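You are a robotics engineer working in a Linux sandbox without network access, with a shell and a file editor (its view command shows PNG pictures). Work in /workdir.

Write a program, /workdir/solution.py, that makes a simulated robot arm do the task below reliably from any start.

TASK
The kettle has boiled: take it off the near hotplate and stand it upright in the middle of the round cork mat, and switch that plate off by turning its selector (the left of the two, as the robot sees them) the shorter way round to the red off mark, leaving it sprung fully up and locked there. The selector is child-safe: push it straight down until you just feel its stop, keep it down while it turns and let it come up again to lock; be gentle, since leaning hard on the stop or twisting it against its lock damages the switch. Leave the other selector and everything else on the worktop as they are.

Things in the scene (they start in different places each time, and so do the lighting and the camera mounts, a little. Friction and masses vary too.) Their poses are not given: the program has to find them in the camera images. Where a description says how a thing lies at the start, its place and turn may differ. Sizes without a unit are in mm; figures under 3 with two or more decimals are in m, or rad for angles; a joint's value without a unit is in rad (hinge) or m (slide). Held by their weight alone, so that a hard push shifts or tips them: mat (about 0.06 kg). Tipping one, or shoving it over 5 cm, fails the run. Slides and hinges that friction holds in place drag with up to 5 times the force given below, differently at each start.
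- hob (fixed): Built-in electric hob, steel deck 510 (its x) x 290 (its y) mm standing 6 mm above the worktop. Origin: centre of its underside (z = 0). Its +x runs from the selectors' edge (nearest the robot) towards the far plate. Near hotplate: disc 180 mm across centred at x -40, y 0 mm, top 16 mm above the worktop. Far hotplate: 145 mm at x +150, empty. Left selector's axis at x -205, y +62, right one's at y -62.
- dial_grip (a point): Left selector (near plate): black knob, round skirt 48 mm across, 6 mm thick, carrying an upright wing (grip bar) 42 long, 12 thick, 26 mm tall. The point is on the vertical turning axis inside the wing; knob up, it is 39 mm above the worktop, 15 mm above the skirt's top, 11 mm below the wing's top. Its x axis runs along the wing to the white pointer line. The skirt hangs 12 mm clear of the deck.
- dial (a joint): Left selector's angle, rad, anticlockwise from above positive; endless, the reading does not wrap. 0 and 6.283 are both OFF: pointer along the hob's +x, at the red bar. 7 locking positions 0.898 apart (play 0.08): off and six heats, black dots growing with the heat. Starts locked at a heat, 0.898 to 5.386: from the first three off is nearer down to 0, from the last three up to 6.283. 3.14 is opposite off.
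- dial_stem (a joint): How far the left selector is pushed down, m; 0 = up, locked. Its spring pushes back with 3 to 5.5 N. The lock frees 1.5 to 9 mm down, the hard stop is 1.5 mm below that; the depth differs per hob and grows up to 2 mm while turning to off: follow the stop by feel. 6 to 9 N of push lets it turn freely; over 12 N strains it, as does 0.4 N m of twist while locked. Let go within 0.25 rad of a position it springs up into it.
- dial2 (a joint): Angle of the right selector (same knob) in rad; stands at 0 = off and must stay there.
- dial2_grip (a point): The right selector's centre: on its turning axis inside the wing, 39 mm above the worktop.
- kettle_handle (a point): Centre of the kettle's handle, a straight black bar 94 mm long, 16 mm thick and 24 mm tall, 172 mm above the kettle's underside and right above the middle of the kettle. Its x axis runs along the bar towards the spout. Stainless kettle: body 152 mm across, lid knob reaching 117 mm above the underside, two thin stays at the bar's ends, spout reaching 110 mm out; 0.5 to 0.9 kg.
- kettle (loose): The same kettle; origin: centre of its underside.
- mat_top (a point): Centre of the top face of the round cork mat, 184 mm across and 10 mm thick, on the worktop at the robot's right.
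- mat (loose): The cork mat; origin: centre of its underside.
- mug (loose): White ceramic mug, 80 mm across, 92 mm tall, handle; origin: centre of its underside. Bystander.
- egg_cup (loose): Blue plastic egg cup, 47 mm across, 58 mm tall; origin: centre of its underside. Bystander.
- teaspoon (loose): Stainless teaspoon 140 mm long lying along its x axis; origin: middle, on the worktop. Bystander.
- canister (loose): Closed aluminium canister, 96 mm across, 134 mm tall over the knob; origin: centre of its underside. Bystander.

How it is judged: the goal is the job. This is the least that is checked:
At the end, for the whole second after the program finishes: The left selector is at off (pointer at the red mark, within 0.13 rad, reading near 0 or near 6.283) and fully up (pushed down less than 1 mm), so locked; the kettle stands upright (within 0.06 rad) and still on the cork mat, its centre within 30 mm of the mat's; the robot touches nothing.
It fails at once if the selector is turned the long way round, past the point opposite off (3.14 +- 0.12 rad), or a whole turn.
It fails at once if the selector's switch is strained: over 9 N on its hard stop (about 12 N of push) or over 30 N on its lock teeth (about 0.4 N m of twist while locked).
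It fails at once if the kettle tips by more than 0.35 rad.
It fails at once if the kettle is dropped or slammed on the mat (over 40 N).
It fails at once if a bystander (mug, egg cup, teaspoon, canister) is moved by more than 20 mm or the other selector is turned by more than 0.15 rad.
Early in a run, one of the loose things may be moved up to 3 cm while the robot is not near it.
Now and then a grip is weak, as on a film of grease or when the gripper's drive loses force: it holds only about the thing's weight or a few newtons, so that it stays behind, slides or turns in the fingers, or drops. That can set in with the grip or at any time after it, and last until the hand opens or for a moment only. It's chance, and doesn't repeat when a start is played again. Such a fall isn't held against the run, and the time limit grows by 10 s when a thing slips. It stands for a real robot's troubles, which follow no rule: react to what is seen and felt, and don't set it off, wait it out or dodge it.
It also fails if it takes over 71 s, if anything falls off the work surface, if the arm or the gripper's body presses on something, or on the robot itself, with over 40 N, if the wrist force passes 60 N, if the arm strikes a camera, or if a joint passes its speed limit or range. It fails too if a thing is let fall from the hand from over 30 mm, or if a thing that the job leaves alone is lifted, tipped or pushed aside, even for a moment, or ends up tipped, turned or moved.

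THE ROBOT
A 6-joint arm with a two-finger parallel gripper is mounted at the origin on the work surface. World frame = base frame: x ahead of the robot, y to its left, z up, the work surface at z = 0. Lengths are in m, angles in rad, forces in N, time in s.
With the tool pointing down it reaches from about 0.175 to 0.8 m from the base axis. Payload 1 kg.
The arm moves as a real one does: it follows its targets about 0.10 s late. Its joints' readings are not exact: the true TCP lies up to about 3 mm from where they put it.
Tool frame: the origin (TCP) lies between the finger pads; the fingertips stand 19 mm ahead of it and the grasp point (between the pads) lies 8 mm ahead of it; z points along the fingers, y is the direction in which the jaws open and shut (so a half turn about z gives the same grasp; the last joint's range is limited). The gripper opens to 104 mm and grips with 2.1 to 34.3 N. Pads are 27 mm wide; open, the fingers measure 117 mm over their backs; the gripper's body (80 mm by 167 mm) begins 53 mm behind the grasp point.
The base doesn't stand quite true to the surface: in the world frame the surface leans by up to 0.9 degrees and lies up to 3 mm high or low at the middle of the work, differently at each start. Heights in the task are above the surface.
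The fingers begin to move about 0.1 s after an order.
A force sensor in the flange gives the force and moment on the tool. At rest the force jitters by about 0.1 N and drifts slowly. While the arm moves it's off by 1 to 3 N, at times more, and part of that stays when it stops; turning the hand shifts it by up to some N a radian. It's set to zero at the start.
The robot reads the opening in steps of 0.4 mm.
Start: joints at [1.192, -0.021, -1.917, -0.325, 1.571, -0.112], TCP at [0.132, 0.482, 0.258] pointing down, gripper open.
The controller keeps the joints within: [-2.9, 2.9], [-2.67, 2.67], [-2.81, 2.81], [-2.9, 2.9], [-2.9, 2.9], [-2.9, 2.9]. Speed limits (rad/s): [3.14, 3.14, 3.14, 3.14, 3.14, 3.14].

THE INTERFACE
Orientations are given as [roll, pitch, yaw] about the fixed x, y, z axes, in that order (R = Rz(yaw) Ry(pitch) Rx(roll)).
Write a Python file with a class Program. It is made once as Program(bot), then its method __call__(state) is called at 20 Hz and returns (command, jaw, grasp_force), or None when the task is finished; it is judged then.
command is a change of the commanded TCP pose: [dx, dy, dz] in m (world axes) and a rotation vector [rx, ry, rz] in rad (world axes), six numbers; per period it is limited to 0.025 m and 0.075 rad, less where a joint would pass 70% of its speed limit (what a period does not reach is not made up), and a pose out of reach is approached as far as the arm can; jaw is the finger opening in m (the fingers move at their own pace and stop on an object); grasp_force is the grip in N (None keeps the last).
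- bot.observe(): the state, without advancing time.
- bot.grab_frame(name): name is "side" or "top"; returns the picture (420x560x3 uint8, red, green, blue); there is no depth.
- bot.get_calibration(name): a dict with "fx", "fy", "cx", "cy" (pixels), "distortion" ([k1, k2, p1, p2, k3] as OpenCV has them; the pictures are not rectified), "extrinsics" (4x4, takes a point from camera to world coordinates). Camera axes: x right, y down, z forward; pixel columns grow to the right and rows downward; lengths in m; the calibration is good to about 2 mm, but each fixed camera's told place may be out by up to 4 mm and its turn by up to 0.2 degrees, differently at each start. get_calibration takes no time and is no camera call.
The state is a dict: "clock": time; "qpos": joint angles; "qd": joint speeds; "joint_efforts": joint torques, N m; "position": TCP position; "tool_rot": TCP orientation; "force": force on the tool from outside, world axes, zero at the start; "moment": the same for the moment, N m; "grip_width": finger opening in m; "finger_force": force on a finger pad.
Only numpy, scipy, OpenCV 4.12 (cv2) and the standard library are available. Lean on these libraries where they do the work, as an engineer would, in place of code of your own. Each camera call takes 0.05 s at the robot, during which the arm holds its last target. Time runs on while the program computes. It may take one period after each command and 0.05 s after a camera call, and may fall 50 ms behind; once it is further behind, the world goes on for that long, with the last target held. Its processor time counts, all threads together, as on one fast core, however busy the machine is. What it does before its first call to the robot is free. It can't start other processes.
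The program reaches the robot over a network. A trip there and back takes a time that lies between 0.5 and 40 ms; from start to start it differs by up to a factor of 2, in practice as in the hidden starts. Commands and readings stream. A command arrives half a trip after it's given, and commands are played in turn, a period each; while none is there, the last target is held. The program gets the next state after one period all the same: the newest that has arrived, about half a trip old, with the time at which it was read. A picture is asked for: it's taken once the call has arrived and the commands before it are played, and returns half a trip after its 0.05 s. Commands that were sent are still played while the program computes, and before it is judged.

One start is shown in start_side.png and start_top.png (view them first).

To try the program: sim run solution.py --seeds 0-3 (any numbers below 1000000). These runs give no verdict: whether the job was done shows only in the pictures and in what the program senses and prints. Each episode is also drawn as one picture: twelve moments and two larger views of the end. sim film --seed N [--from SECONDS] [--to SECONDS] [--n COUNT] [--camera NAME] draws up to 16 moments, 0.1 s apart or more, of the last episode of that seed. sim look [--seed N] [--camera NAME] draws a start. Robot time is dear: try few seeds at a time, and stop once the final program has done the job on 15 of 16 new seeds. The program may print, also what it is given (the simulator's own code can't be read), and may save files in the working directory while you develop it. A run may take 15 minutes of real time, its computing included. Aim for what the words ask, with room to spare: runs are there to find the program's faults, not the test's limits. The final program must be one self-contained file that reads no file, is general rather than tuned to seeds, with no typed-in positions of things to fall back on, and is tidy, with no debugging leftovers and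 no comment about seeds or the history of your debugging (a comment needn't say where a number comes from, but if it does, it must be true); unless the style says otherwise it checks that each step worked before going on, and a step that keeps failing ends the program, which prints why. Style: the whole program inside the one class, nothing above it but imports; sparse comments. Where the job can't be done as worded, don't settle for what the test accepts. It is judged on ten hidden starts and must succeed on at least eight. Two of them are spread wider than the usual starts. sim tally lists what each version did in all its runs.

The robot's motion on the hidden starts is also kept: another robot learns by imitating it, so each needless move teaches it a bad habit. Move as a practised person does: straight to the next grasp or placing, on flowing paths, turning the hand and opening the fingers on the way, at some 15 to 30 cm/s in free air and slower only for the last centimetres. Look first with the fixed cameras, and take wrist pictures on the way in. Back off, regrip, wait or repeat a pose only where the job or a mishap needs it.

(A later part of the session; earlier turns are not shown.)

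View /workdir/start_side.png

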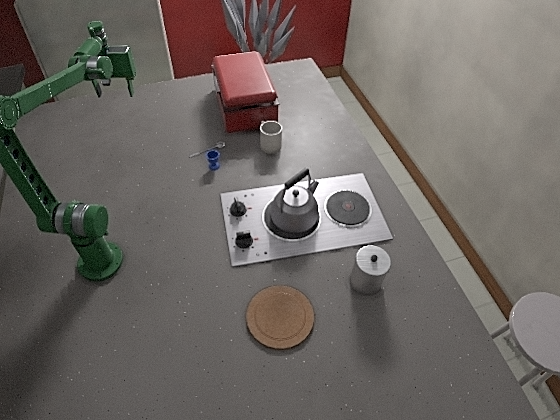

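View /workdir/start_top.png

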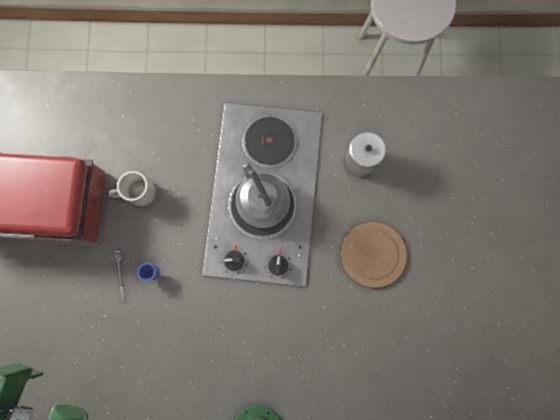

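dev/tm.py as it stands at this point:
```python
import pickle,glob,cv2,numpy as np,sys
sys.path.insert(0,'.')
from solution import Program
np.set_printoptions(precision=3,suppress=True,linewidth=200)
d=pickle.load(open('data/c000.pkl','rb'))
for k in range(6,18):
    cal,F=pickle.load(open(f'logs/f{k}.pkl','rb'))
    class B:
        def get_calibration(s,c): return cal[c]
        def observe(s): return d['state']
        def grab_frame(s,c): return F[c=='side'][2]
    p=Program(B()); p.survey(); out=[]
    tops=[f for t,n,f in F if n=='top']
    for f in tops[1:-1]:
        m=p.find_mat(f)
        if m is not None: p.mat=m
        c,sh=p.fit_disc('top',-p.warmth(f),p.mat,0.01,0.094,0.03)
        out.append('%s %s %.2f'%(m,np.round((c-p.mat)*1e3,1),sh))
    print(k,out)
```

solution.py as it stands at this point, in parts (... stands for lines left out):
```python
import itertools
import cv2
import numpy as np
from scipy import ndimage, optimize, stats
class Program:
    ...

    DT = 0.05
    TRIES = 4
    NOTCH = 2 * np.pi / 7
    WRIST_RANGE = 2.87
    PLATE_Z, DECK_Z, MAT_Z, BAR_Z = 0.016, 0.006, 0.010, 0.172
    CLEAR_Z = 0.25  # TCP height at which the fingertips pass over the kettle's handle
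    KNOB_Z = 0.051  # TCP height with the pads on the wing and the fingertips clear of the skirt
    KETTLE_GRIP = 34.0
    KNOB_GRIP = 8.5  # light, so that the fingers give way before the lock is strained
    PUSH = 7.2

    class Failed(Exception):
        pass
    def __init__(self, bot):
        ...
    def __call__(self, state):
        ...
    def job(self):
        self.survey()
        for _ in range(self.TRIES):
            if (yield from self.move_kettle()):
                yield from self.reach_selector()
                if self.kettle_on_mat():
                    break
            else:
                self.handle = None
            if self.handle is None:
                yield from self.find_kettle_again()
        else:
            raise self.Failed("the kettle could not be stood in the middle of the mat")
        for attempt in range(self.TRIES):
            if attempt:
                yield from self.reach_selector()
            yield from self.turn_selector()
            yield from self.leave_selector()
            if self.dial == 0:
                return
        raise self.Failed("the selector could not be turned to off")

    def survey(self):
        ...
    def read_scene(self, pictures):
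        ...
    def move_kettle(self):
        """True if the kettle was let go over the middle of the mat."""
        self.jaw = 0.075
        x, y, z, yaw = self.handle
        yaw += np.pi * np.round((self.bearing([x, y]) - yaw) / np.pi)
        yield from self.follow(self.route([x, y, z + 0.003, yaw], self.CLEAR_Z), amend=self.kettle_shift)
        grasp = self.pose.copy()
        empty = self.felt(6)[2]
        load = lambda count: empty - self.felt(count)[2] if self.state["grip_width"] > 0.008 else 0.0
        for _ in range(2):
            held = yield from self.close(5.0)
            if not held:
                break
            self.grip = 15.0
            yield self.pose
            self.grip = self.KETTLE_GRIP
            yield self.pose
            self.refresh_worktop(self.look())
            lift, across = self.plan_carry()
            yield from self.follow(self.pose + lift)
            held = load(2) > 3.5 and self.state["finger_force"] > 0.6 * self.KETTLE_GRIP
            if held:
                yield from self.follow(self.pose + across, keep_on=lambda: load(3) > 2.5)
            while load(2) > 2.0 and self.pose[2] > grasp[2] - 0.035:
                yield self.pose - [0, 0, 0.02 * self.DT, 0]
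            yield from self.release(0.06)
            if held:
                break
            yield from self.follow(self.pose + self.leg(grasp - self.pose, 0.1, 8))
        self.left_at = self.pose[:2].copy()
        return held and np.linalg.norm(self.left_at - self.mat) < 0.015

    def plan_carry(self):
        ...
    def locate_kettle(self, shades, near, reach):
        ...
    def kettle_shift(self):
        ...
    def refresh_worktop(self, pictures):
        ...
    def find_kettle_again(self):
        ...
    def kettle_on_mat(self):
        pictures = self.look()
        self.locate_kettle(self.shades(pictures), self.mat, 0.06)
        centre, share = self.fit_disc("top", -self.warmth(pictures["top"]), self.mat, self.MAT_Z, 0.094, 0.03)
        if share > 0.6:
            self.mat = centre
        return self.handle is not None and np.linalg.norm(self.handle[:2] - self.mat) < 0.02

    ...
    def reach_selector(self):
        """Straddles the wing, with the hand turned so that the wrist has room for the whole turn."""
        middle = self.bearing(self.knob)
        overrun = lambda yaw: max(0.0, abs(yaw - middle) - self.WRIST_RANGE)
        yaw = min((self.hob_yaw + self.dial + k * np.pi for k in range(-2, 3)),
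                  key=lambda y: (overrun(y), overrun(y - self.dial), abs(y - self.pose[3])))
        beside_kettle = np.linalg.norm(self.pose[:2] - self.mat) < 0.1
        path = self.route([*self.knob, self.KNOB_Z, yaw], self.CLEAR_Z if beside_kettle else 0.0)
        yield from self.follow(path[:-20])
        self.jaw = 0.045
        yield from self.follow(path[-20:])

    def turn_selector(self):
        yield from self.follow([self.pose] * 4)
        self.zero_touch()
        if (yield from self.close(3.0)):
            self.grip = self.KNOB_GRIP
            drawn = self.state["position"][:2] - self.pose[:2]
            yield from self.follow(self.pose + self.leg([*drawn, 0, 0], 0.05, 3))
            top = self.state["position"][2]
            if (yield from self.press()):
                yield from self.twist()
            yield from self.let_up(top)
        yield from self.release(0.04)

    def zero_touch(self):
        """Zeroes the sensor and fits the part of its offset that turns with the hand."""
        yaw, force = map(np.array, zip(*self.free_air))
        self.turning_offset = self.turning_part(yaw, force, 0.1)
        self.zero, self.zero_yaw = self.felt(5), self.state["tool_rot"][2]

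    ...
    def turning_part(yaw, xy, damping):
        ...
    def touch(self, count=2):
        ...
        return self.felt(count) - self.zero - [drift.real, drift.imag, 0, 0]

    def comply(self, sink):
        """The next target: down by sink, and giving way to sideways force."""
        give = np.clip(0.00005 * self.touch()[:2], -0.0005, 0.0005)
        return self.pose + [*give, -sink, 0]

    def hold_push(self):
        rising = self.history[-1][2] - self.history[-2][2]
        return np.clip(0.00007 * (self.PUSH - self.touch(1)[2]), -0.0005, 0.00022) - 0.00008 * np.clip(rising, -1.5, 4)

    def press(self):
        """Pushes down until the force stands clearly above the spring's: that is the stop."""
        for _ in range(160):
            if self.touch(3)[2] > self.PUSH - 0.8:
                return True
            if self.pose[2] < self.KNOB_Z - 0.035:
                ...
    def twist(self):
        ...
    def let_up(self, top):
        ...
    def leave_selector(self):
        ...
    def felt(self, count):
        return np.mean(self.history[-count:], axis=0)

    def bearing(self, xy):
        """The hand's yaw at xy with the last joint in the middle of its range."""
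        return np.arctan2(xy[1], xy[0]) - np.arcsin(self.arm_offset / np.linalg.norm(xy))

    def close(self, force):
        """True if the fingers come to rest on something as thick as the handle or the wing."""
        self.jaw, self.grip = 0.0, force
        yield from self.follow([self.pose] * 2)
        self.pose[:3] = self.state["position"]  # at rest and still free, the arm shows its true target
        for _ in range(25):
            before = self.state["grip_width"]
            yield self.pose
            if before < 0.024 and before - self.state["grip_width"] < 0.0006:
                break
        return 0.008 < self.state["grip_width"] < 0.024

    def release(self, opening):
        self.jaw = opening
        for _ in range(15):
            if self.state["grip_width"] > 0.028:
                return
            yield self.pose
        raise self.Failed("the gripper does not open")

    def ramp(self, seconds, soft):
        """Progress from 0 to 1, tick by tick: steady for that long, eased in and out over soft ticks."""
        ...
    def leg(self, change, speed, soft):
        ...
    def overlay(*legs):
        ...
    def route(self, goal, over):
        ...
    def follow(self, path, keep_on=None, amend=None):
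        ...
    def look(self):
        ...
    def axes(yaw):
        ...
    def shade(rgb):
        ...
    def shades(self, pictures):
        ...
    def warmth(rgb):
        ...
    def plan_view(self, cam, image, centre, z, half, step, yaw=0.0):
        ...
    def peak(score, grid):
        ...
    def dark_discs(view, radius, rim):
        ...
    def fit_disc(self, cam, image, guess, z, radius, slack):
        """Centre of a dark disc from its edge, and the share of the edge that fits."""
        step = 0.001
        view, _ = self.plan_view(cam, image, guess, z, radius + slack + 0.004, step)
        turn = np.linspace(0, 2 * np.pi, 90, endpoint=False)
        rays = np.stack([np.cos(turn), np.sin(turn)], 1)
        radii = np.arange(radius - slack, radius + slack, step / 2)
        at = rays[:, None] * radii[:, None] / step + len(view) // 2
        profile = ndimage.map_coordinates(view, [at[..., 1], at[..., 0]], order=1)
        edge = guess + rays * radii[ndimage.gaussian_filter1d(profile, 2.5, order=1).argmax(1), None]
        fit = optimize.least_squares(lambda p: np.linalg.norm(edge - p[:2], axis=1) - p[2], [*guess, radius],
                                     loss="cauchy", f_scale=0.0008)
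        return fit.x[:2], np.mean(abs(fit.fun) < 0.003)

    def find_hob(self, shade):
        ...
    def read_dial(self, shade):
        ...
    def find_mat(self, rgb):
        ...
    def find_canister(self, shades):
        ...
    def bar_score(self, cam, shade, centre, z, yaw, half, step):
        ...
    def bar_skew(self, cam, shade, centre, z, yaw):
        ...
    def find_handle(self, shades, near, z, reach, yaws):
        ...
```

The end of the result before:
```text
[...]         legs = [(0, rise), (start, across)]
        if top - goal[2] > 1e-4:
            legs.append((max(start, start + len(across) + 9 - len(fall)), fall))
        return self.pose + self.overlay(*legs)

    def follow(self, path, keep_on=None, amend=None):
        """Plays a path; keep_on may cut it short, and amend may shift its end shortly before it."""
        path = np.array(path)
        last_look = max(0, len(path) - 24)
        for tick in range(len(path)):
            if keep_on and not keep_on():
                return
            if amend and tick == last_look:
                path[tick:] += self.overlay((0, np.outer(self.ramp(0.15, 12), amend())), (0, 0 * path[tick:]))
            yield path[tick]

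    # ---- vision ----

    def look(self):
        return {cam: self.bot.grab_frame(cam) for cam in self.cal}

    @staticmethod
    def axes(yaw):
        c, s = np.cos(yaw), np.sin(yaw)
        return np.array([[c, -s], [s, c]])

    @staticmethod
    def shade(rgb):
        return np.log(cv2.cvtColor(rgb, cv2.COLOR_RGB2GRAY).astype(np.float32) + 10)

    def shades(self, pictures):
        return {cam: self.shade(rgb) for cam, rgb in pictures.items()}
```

```bash
cd /workdir; python3 - <<'E'
s=open('solution.py').read()
def rep(a,b):
    global s
    assert s.count(a)==1,(a,s.count(a))
    s=s.replace(a,b)
def block(a,b,new):
    global s
    i=s.index(a); j=s.index(b); s=s[:i]+new+s[j:]
block("    def close(self, force):","    def release(self",'''    def close(self, force):
        """Closes the fingers lightly until they come to rest."""
        self.jaw, self.grip = 0.0, force
        opening = self.state["grip_width"]
        yield from self.follow([self.pose] * 2)
        self.pose[:3] = self.state["position"]  # at rest and still free, the arm shows its true target
        for _ in range(25):
            before = self.state["grip_width"]
            yield self.pose
            if before < opening - 0.003 and before - self.state["grip_width"] < 0.0006:
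                return

    def gripping(self):
        """True if the fingers are on something as thick as the handle or the wing."""
        return 0.008 < self.state["grip_width"] < 0.022

''')
rep('''            held = yield from self.close(5.0)
            if not held:
                break
            self.grip = 15.0
            yield self.pose
            self.grip = self.KETTLE_GRIP
            yield self.pose
            self.refresh_worktop(self.look())
''','''            yield from self.close(5.0)
            for self.grip in (15.0, self.KETTLE_GRIP):
                yield self.pose
            self.refresh_worktop(self.look())
            yield self.pose
            held = self.gripping()
            if not held:
                break
''')
rep('''            for self.grip in (15.0, self.KETTLE_GRIP):
                yield self.pose
''','''            for force in (15.0, self.KETTLE_GRIP):
                self.grip = force
                yield self.pose
''')
rep('''if self.state["grip_width"] > 0.008 else 0.0''','''if self.gripping() else 0.0''')
block("        if (yield from self.close(3.0)):","            top = self.state",'''        yield from self.close(3.0)
        yield from self.centre_on_wing()
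        if self.gripping():
''')
rep("    def zero_touch(self):",'''    def centre_on_wing(self):
        """Moves the hand the way the first finger to touch the wing draws it, then firms the grip."""
        across = self.axes(self.pose[3])[:, 1]
        slack = max(0.0, self.state["grip_width"] - 0.012) / 2
        shift = self.state["position"][:2] - self.pose[:2] + slack * across * np.sign(self.touch()[:2] @ across)
        yield from self.follow(self.pose + self.leg([*shift, 0, 0], 0.04, 3))
        self.grip = self.KNOB_GRIP
        yield from self.follow([self.pose] * 2)

    def zero_touch(self):''')
rep("            if (yield from self.move_kettle()):","            if self.kettle_centred() or (yield from self.move_kettle()):")
rep("""        return self.handle is not None and np.linalg.norm(self.handle[:2] - self.mat) < 0.02
""","""        return self.kettle_centred()

    def kettle_centred(self):
        return self.handle is not None and np.linalg.norm(self.handle[:2] - self.mat) < 0.02
""")
rep("        edge = guess + rays * radii[ndimage.gaussian_filter1d(profile, 2.5, order=1).argmax(1), None]\n","        edge = guess + rays * radii[ndimage.gaussian_filter1d(profile, 300 * slack, order=1).argmax(1), None]\n")
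rep('''    def hold_push(self):
        rising = self.history[-1][2] - self.history[-2][2]
        return np.clip(0.00007 * (self.PUSH - self.touch(1)[2]), -0.0005, 0.00022) - 0.00008 * np.clip(rising, -1.5, 4)
''','''    def hold_push(self):
        """How far to sink in this tick to keep the push steady."""
        lacking, rising = self.PUSH - self.touch(1)[2], self.history[-1][2] - self.history[-2][2]
        return np.clip(0.00007 * lacking, -0.0005, 0.00022) - 0.00008 * np.clip(rising, -1.5, 4)
''')
open('solution.py','w').write(s)
s=open('dev/mk.sh').read()
rep("""    def close(s,f):
        r=yield from super().close(f); s.notes.append('close=%s'%r); return r
""","""    def close(s,f):
        yield from super().close(f); s.notes.append('w=%.0f'%(s.state['grip_width']*1e3))
    def survey(s):
        super().survey(); s.knob=s.knob+getattr(s,'err',0); s.dial+=getattr(s,'derr',0)
""")
rep("super().read_dial(sh);","0; k=s.knob; s.knob=k-(getattr(s,'err',0) if s.log[1:] else 0); r=super().read_dial(sh); s.knob=k;")
open('dev/mk.sh','w').write(s)
E
python3 dev/tr.py | head -3; python3 dev/tm.py | tail -8
dev/mk.sh "s.err=np.array([0.006,0.008])"; sim run dev/inst.py --seeds 16,21,102
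```

```text
data/c021.pkl noise the mat was not found in the pictures
{'dark': array([0.   , 0.   , 0.   , 0.001, 0.003]), 'bright': array([0.   , 0.   , 0.   , 0.001, 0.003]), 'haze': array([0.001, 0.   , 0.001, 0.002, 0.003]), 'warm': array([0.   , 0.   , 0.   , 0.001, 0.003]), 'cool': array([0.   , 0.   , 0.   , 0.001, 0.003]), 'noise': array([0.   , 0.   , 0.001, 0.001, 0.003])}
0 [0.006 0.003 0.006]
10 ['[ 0.446 -0.343] [-0. -0.] 1.00', '[ 0.447 -0.343] [-0.1 -0. ] 1.00', '[ 0.447 -0.343] [ 0.1 -0. ] 0.87', 'None [-0.7 -0.5] 0.93']
11 ['[ 0.478 -0.298] [-0. -0.] 1.00', '[ 0.478 -0.298] [ 0. -0.] 0.70', 'None [ 0.1 -0.7] 0.50', 'None [0.9 0.2] 0.98']
12 ['[ 0.459 -0.337] [-0. -0.] 1.00', 'None [ 0.1 -1.6] 0.96']
13 ['[ 0.56  -0.372] [ 0.  -0.1] 1.00', 'None [-0.9 -0.5] 0.78']
14 ['[ 0.493 -0.418] [0. 0.] 1.00', 'None [0.8 0.6] 1.00']
15 ['[ 0.545 -0.408] [ 0. -0.] 1.00', 'None [0.2 0.1] 0.71']
16 ['[ 0.367 -0.47 ] [ 0. -0.] 1.00', 'None [-1.1 -1.4] 0.73']
17 ['[ 0.575 -0.414] [0. 0.] 1.00', 'None [ 0.1 -0.5] 0.72']
seed 16: ran (21.56 s, 0.05 s of it while the program computed)
  peaks (forces smoothed over 0.04 s; joint_speed as a share of its limit): {'wrist_N': 8.38, 'joint_speed': 0.35}
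  printed:
    Done: kettle on the mat, plate switched off.
    log 19 maxpush 8.0 twistpush 6.1..8.0 maxM 0.13 maxlat 3.3 q6 1.66 resid [-0.4  0.3 -1.5 -0.1] [ 0.3  0.4 -0.6 -0.1] dial=2.0 w=16 matmoved=[-0.007 -0.017] reach@9.0 onmat=True off=[-3. -6.] dm=[ 1. -2.] w=18 dial=0.0
seed 21: ran (28.99 s, 0.07 s of it while the program computed)
  peaks (forces smoothed over 0.04 s; joint_speed as a share of its limit): {'wrist_N': 45.69, 'joint_speed': 0.36}
  printed:
    Done: kettle on the mat, plate switched off.
    log 20 maxpush 7.9 twistpush 5.4..7.9 maxM 0.06 maxlat 5.8 q6 2.44 resid [2.7 3.2 1.3 0. ] [ 0.8  0.5 -3.8  0. ] dial=3.0 w=16 matmoved=[ 0.017 -0.025] reach@8.9 onmat=True off=[2. 2.] dm=[-0. -1.] w=55 dial=3.0 reach@17.5 w=25 dial=0.0
seed 102: ran (20.81 s)
  peaks (forces smoothed over 0.04 s; joint_speed as a share of its limit): {'wrist_N': 8.26, 'joint_speed': 0.5}
  printed:
    Done: kettle on the mat, plate switched off.
    log 18 maxpush 7.7 twistpush 5.5..7.7 maxM 0.02 maxlat 4.2 q6 1.43 resid [-0.5  0.5 -1.1 -0. ] [ 0.2  0.  -0.2 -0. ] dial=-1.0 w=16 matmoved=[-0.023 -0.003] reach@9.0 onmat=True off=[-1. -4.] dm=[-0. -2.] w=33 dial=0.0
seed 16 drawn, picture: /workdir/pics/film_46_16.png
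seed 21 drawn, picture: /workdir/pics/film_46_21.png
seed 102 drawn, picture: /workdir/pics/film_46_102.png
3 run
```

```bash
cd /workdir; python3 - <<'E'
s=open('solution.py').read()
def rep(a,b):
    global s
    assert s.count(a)==1,(a,s.count(a))
    s=s.replace(a,b)
rep('''        path = self.route([*self.knob, self.KNOB_Z, yaw], self.CLEAR_Z if beside_kettle else 0.0)
        yield from self.follow(path[:-20])
        self.jaw = 0.045
        yield from self.follow(path[-20:])
''','''        self.jaw = 0.06
        yield from self.follow(self.route([*self.knob, self.KNOB_Z, yaw], self.CLEAR_Z if beside_kettle else 0.0))
''')
rep("KNOB_Z = 0.051","KNOB_Z = 0.052")
rep("""        yield from self.centre_on_wing()
""","""        if self.state["grip_width"] < 0.044:  # any wider and it is the skirt
            yield from self.centre_on_wing()
""")
open('solution.py','w').write(s)
E
dev/mk.sh "s.err=np.array([0.006,0.008])"; sim run dev/inst.py --seeds 21
dev/mk.sh "s.derr=0.0; s.fault=('twist',22,4,2.1)"; sim run dev/inst.py --seeds 103
dev/mk.sh "s.fault=('turn_selector',1,999,2.1)"; sim run dev/inst.py --seeds 104
```

```text
seed 21: ran (23.57 s)
  peaks (forces smoothed over 0.04 s; joint_speed as a share of its limit): {'wrist_N': 8.22, 'joint_speed': 0.35}
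  printed:
    Done: kettle on the mat, plate switched off.
    log 21 maxpush 8.4 twistpush 4.9..8.4 maxM 0.05 maxlat 3.7 q6 2.44 resid [-0.7 -0.2 -0.8  0. ] [-0.5 -0.3 -0.3  0. ] dial=3.0 w=16 matmoved=[ 0.017 -0.025] reach@8.9 onmat=True off=[2. 1.] dm=[-0. -1.] w=38 dial=0.0
seed 21 drawn, picture: /workdir/pics/film_47_21.png
1 run
seed 103: ran (24.57 s, 0.06 s of it while the program computed)
  peaks (forces smoothed over 0.04 s; joint_speed as a share of its limit): {'wrist_N': 9.26, 'joint_speed': 0.46}
  printed:
    Done: kettle on the mat, plate switched off.
    log 22 maxpush 9.6 twistpush 2.9..9.6 maxM 0.10 maxlat 4.4 q6 2.49 resid [ 0.1 -0.  -0.2 -0.1] [ 0.   0.5 -0.3 -0.1] dial=-3.0 w=16 matmoved=[-0.013 -0.01 ] reach@9.2 onmat=True off=[-3.  4.] dm=[1. 0.] w=17 dial=0.0
seed 103 drawn, picture: /workdir/pics/film_48_103.png
1 run
seed 104: ran (24.75 s, 0.08 s of it while the program computed)
  peaks (forces smoothed over 0.04 s; joint_speed as a share of its limit): {'wrist_N': 7.61, 'joint_speed': 0.44}
  printed:
    Done: kettle on the mat, plate switched off.
    log 23 maxpush 8.0 twistpush 5.1..8.0 maxM 0.05 maxlat 5.3 q6 2.04 resid [-0.9 -1.9  2.2 -0. ] [ 0.1 -0.4  0.4 -0. ] dial=-2.0 w=16 matmoved=[-0.02  -0.014] reach@9.5 onmat=True off=[-1. -2.] dm=[-1. -1.] w=14 dial=-0.0
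seed 104 drawn, picture: /workdir/pics/film_49_104.png
1 run
```

```bash
cd /workdir; awk 'length>120' solution.py; sed -n '/# ---- vision/,$p' solution.py | head -120; sim run solution.py --seeds 200-207
```

```text
    # ---- vision ----

    def look(self):
        return {cam: self.bot.grab_frame(cam) for cam in self.cal}

    @staticmethod
    def axes(yaw):
        c, s = np.cos(yaw), np.sin(yaw)
        return np.array([[c, -s], [s, c]])

    @staticmethod
    def shade(rgb):
        return np.log(cv2.cvtColor(rgb, cv2.COLOR_RGB2GRAY).astype(np.float32) + 10)

    def shades(self, pictures):
        return {cam: self.shade(rgb) for cam, rgb in pictures.items()}

    @staticmethod
    def warmth(rgb):
        """How orange each pixel is against the picture's overall tint."""
        level = np.log(cv2.GaussianBlur(rgb.astype(np.float32), (0, 0), 1.2) + 10)
        steps = level[..., :2] - level[..., 1:]
        steps -= np.median(steps[::4, ::4], axis=(0, 1))
        return np.minimum(steps[..., 0], steps[..., 1])

    def plan_view(self, cam, image, centre, z, half, step, yaw=0.0):
        """The picture laid on the level plane at z, columns along yaw, and the map from its pixels to x, y."""
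        cal = self.cal[cam]
        n = int(round(half / step))
        plane = np.zeros((4, 3))
        plane[:2, :2] = self.axes(yaw) * step
        plane[:, 2] = [*(centre - plane[:2, :2] @ [n, n]), z, 1]
        to_cam = (np.linalg.inv(cal["extrinsics"]) @ plane)[:3]
        lens = np.array([[cal["fx"], 0, cal["cx"]], [0, cal["fy"], cal["cy"]], [0, 0, 1]])
        maps = cv2.initUndistortRectifyMap(lens, np.asarray(cal["distortion"], float), np.linalg.inv(to_cam),
                                           np.eye(3), (2 * n + 1, 2 * n + 1), cv2.CV_32FC1)
        return cv2.remap(image, *maps, cv2.INTER_LINEAR, borderMode=cv2.BORDER_REPLICATE), plane[:2]

    @staticmethod
    def peak(score, grid):
        _, best, _, (col, row) = cv2.minMaxLoc(score)
        return best, grid @ [col, row, 1]

    @staticmethod
    def dark_discs(view, radius, rim):
        """How much darker a disc is than the darkest quarter of the ring around it; sizes in pixels."""
        n = int(radius + rim + 2)
        y, x = np.mgrid[-n:n + 1, -n:n + 1]
        r = np.hypot(x, y)
        ring = (r > radius + 0.5) & (r <= radius + 0.5 + rim)
        parts = [r <= radius - 0.5] + [ring & (a >= abs(b)) for a, b in ((x, y), (-x, y), (y, x), (-y, x))]
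        means = [cv2.filter2D(view, -1, part.astype(np.float32) / part.sum()) for part in parts]
        return np.min(means[1:], axis=0) - means[0]

    def fit_disc(self, cam, image, guess, z, radius, slack):
        """Centre of a dark disc from its edge, and the share of the edge that fits."""
        step = 0.001
        view, _ = self.plan_view(cam, image, guess, z, radius + slack + 0.004, step)
        turn = np.linspace(0, 2 * np.pi, 90, endpoint=False)
        rays = np.stack([np.cos(turn), np.sin(turn)], 1)
        radii = np.arange(radius - slack, radius + slack, step / 2)
        at = rays[:, None] * radii[:, None] / step + len(view) // 2
        profile = ndimage.map_coordinates(view, [at[..., 1], at[..., 0]], order=1)
        edge = guess + rays * radii[ndimage.gaussian_filter1d(profile, 300 * slack, order=1).argmax(1), None]
        fit = optimize.least_squares(lambda p: np.linalg.norm(edge - p[:2], axis=1) - p[2], [*guess, radius],
                                     loss="cauchy", f_scale=0.0008)
        return fit.x[:2], np.mean(abs(fit.fun) < 0.003)

    def find_hob(self, shade):
        """Both selectors and the hob's yaw, from the pattern of two dark knobs and the far plate."""
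        step = 0.004
        view, grid = self.plan_view("top", shade, np.array([0.5, 0.0]), 0.01, 0.55, step)
        knobs = self.dark_discs(view, 0.026 / step, 2.5)
        plates = ndimage.maximum_filter(self.dark_discs(view, 0.0725 / step, 3), 9)
        rows, cols = np.nonzero((knobs == ndimage.maximum_filter(knobs, 9)) & (knobs > 0.1))
        spots = [(knobs[r, c], grid @ [c, r, 1]) for r, c in zip(rows, cols)]
        found = []
        for (a, left), (b, right) in itertools.permutations(spots, 2):
            across = left - right
            if abs(np.linalg.norm(across) - 0.124) < 0.01:
                far = (left + right) / 2 + 0.355 * np.array([across[1], -across[0]]) / np.linalg.norm(across)
                col, row = np.clip(np.rint((far - grid[:, 2]) / step).astype(int), 0, len(view) - 1)
                found.append((a + b + plates[row, col], left, right, far))
        if not found:
            return None
        _, left, right, far = max(found, key=lambda f: f[0])
        # Each knob stands over a slightly wider dark disc on the deck.
        left, right = (self.fit_disc("top", shade, p, self.DECK_Z, 0.027, 0.008)[0] for p in (left, right))
        yaw = np.arctan2(*(left - right)[::-1]) - np.pi / 2
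        middle = (left + right) / 2
        far, share = self.fit_disc("top", shade, middle + self.axes(yaw) @ [0.355, 0], self.PLATE_Z, 0.0725, 0.01)
        if abs(np.linalg.norm(left - right) - 0.124) > 0.005:
            return None
        return left, right, np.arctan2(*(far - middle)[::-1]) if share > 0.6 else yaw

    def read_dial(self, shade):
        """The pointer's angle from off, -pi to pi, taken as the locking position if it is near one."""
        view, _ = self.plan_view("top", shade, self.knob, 0.05, 0.025, 0.001, self.hob_yaw)
        turn = np.linspace(-np.pi, np.pi, 180, endpoint=False)
        radii = np.arange(7, 18)[:, None]
        ring = ndimage.map_coordinates(view, [25 + radii * np.sin(turn), 25 + radii * np.cos(turn)], order=1)
        ring = ndimage.gaussian_filter1d(ring.mean(0), 3, mode="wrap")
        if ring.max() - np.median(ring) < 0.35:
            return None
        angle = turn[ring.argmax()]
        notch = np.clip(np.round(angle / self.NOTCH), -3, 3) * self.NOTCH
        return notch if abs(angle - notch) < 0.2 else angle

    def find_mat(self, rgb):
        step = 0.005
        cold = -self.warmth(rgb)
        view, grid = self.plan_view("top", cold, np.array([0.35, -0.25]), self.MAT_Z, 0.5, step)
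        score, centre = self.peak(self.dark_discs(np.minimum(view, 0), 0.094 / step, 3), grid)
        centre, share = self.fit_disc("top", cold, centre, self.MAT_Z, 0.094, 0.03)
        return centre if score > 0.05 and share > 0.7 else None

    def find_canister(self, shades):
        """The black lid knob that both cameras see at the canister's height, to the right of the hob."""
        step, total = 0.003, 0
        for cam, shade in shades.items():
seed 200: ran (21.71 s, 0.15 s of it while the program computed)
  peaks (forces smoothed over 0.04 s; joint_speed as a share of its limit): {'wrist_N': 8.8, 'joint_speed': 0.35}
  printed:
    Done: kettle on the mat, plate switched off.
seed 201: ran (20.29 s, 0.08 s of it while the program computed)
  peaks (forces smoothed over 0.04 s; joint_speed as a share of its limit): {'wrist_N': 7.73, 'joint_speed': 0.34}
  printed:
    Done: kettle on the mat, plate switched off.
seed 202: ran (19.86 s, 0.1 s of it while the program computed)
  peaks (forces smoothed over 0.04 s; joint_speed as a share of its limit): {'wrist_N': 11.3, 'joint_speed': 0.53}
  printed:
    Done: kettle on the mat, plate switched off.
seed 203: ran (20.31 s)
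  peaks (forces smoothed over 0.04 s; joint_speed as a share of its limit): {'wrist_N': 9.5, 'joint_speed': 0.46}
  printed:
    Done: kettle on the mat, plate switched off.
seed 204: ran (20.98 s, 0.07 s of it while the program computed)
  peaks (forces smoothed over 0.04 s; joint_speed as a share of its limit): {'wrist_N': 9.26, 'joint_speed': 0.36}
  printed:
    Done: kettle on the mat, plate switched off.
seed 205: ran (20.96 s)
  peaks (forces smoothed over 0.04 s; joint_speed as a share of its limit): {'wrist_N': 10.25, 'joint_speed': 0.35}
  printed:
    Done: kettle on the mat, plate switched off.
seed 206: ran (23.44 s, 0.12 s of it while the program computed)
  peaks (forces smoothed over 0.04 s; joint_speed as a share of its limit): {'wrist_N': 8.33, 'joint_speed': 0.35}
  printed:
    Done: kettle on the mat, plate switched off.
seed 207: ran (22.16 s, 0.05 s of it while the program computed)
  peaks (forces smoothed over 0.04 s; joint_speed as a share of its limit): {'wrist_N': 8.41, 'joint_speed': 0.35}
  printed:
    Done: kettle on the mat, plate switched off.
seed 200 drawn, picture: /workdir/pics/film_57_200.png
seed 201 drawn, picture: /workdir/pics/film_57_201.png
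seed 202 drawn, picture: /workdir/pics/film_57_202.png
seed 203 drawn, picture: /workdir/pics/film_57_203.png
seed 204 drawn, picture: /workdir/pics/film_57_204.png
seed 205 drawn, picture: /workdir/pics/film_57_205.png
seed 206 drawn, picture: /workdir/pics/film_57_206.png
seed 207 drawn, picture: /workdir/pics/film_57_207.png
8 run
```

```bash
cd /workdir; sim run solution.py --seeds 208-215 | grep -v drawn; sim tally | tail -8; python3 - <<'E'
import cv2,glob,numpy as np
t=[]
for s in range(200,216):
    im=cv2.imread(glob.glob(f'pics/film_*_{s}.png')[0])[675:,:600][70:380,110:540]
    im=cv2.resize(im,None,fx=1.2,fy=1.2,interpolation=cv2.INTER_CUBIC); cv2.putText(im,str(s),(5,20),0,0.7,(0,255,255),2); t.append(im)
cv2.imwrite('pics/ends.png',np.vstack([np.hstack(t[i:i+4]) for i in range(0,16,4)]))
E
```

View /workdir/pics/ends.png

```text
seed 208: ran (20.57 s, 0.11 s of it while the program computed)
  peaks (forces smoothed over 0.04 s; joint_speed as a share of its limit): {'wrist_N': 10.31, 'joint_speed': 0.35}
  printed:
    Done: kettle on the mat, plate switched off.
seed 209: ran (21.63 s, 0.07 s of it while the program computed)
  peaks (forces smoothed over 0.04 s; joint_speed as a share of its limit): {'wrist_N': 9.73, 'joint_speed': 0.54}
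  printed:
    Done: kettle on the mat, plate switched off.
seed 210: ran (22.92 s)
  peaks (forces smoothed over 0.04 s; joint_speed as a share of its limit): {'wrist_N': 9.92, 'joint_speed': 0.48}
  printed:
    Done: kettle on the mat, plate switched off.
seed 211: ran (23.22 s, 0.07 s of it while the program computed)
  peaks (forces smoothed over 0.04 s; joint_speed as a share of its limit): {'wrist_N': 10.65, 'joint_speed': 0.48}
  printed:
    Done: kettle on the mat, plate switched off.
seed 212: ran (21.58 s, 0.07 s of it while the program computed)
  peaks (forces smoothed over 0.04 s; joint_speed as a share of its limit): {'wrist_N': 8.59, 'joint_speed': 0.35}
  printed:
    Done: kettle on the mat, plate switched off.
seed 213: ran (22.46 s, 0.05 s of it while the program computed)
  peaks (forces smoothed over 0.04 s; joint_speed as a share of its limit): {'wrist_N': 8.62, 'joint_speed': 0.35}
  printed:
    Done: kettle on the mat, plate switched off.
seed 214: ran (22.36 s, 0.1 s of it while the program computed)
  peaks (forces smoothed over 0.04 s; joint_speed as a share of its limit): {'wrist_N': 9.28, 'joint_speed': 0.44}
  printed:
    Done: kettle on the mat, plate switched off.
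seed 215: ran (21.14 s, 0.13 s of it while the program computed)
  peaks (forces smoothed over 0.04 s; joint_speed as a share of its limit): {'wrist_N': 7.9, 'joint_speed': 0.35}
  printed:
    Done: kettle on the mat, plate switched off.
8 run
version 9, dev/inst.py: 2 runs, on seeds 0,21; peak wrist force 12 N, highest fall 22 mm, largest shift of a thing to be left alone 0 mm
version 10, dev/inst.py: 1 runs, on seeds 32; peak wrist force 11 N, highest fall 22 mm, largest shift of a thing to be left alone 0 mm
version 11, dev/inst.py: 6 runs, on seeds 100-105; peak wrist force 11 N, highest fall 0 mm, largest shift of a thing to be left alone 0 mm
version 12, dev/inst.py: 3 runs, on seeds 16,21,102; peak wrist force 46 N, highest fall 0 mm, largest shift of a thing to be left alone 0 mm
version 13, dev/inst.py: 1 runs, on seeds 21; peak wrist force 8 N, highest fall 0 mm, largest shift of a thing to be left alone 0 mm
version 14, dev/inst.py: 1 runs, on seeds 103; peak wrist force 9 N, highest fall 0 mm, largest shift of a thing to be left alone 0 mm
version 15, dev/inst.py: 1 runs, on seeds 104; peak wrist force 8 N, highest fall 0 mm, largest shift of a thing to be left alone 0 mm
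version 16, solution.py as it stands: 16 runs, on seeds 200-215; peak wrist force 11 N, highest fall 0 mm, largest shift of a thing to be left alone 0 mm
```

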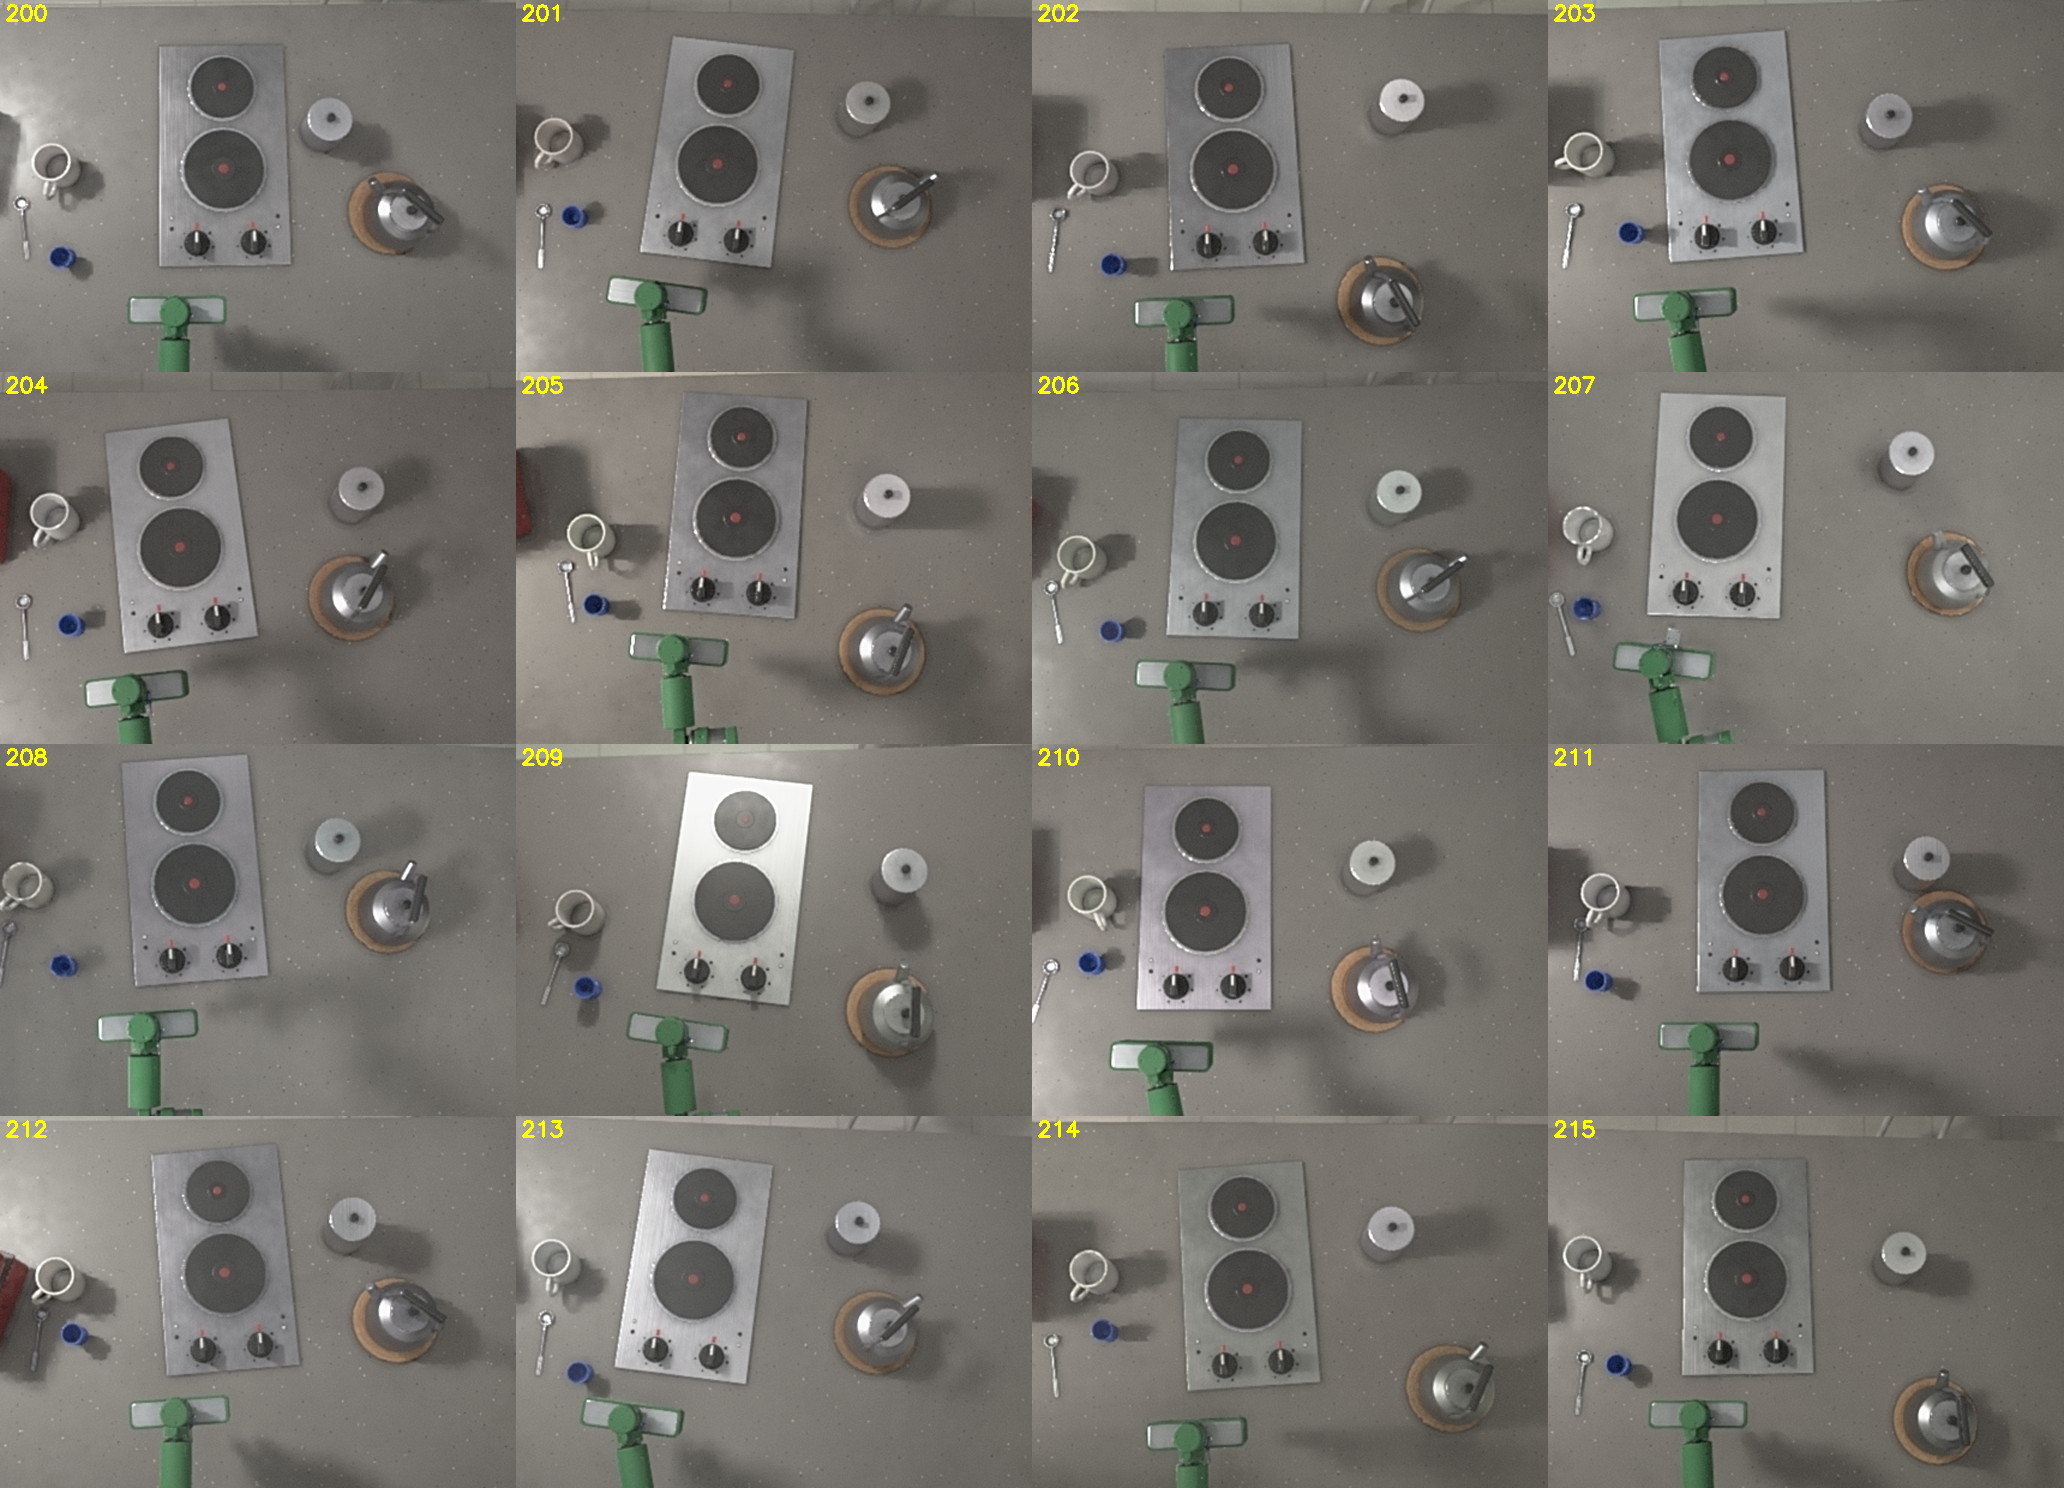

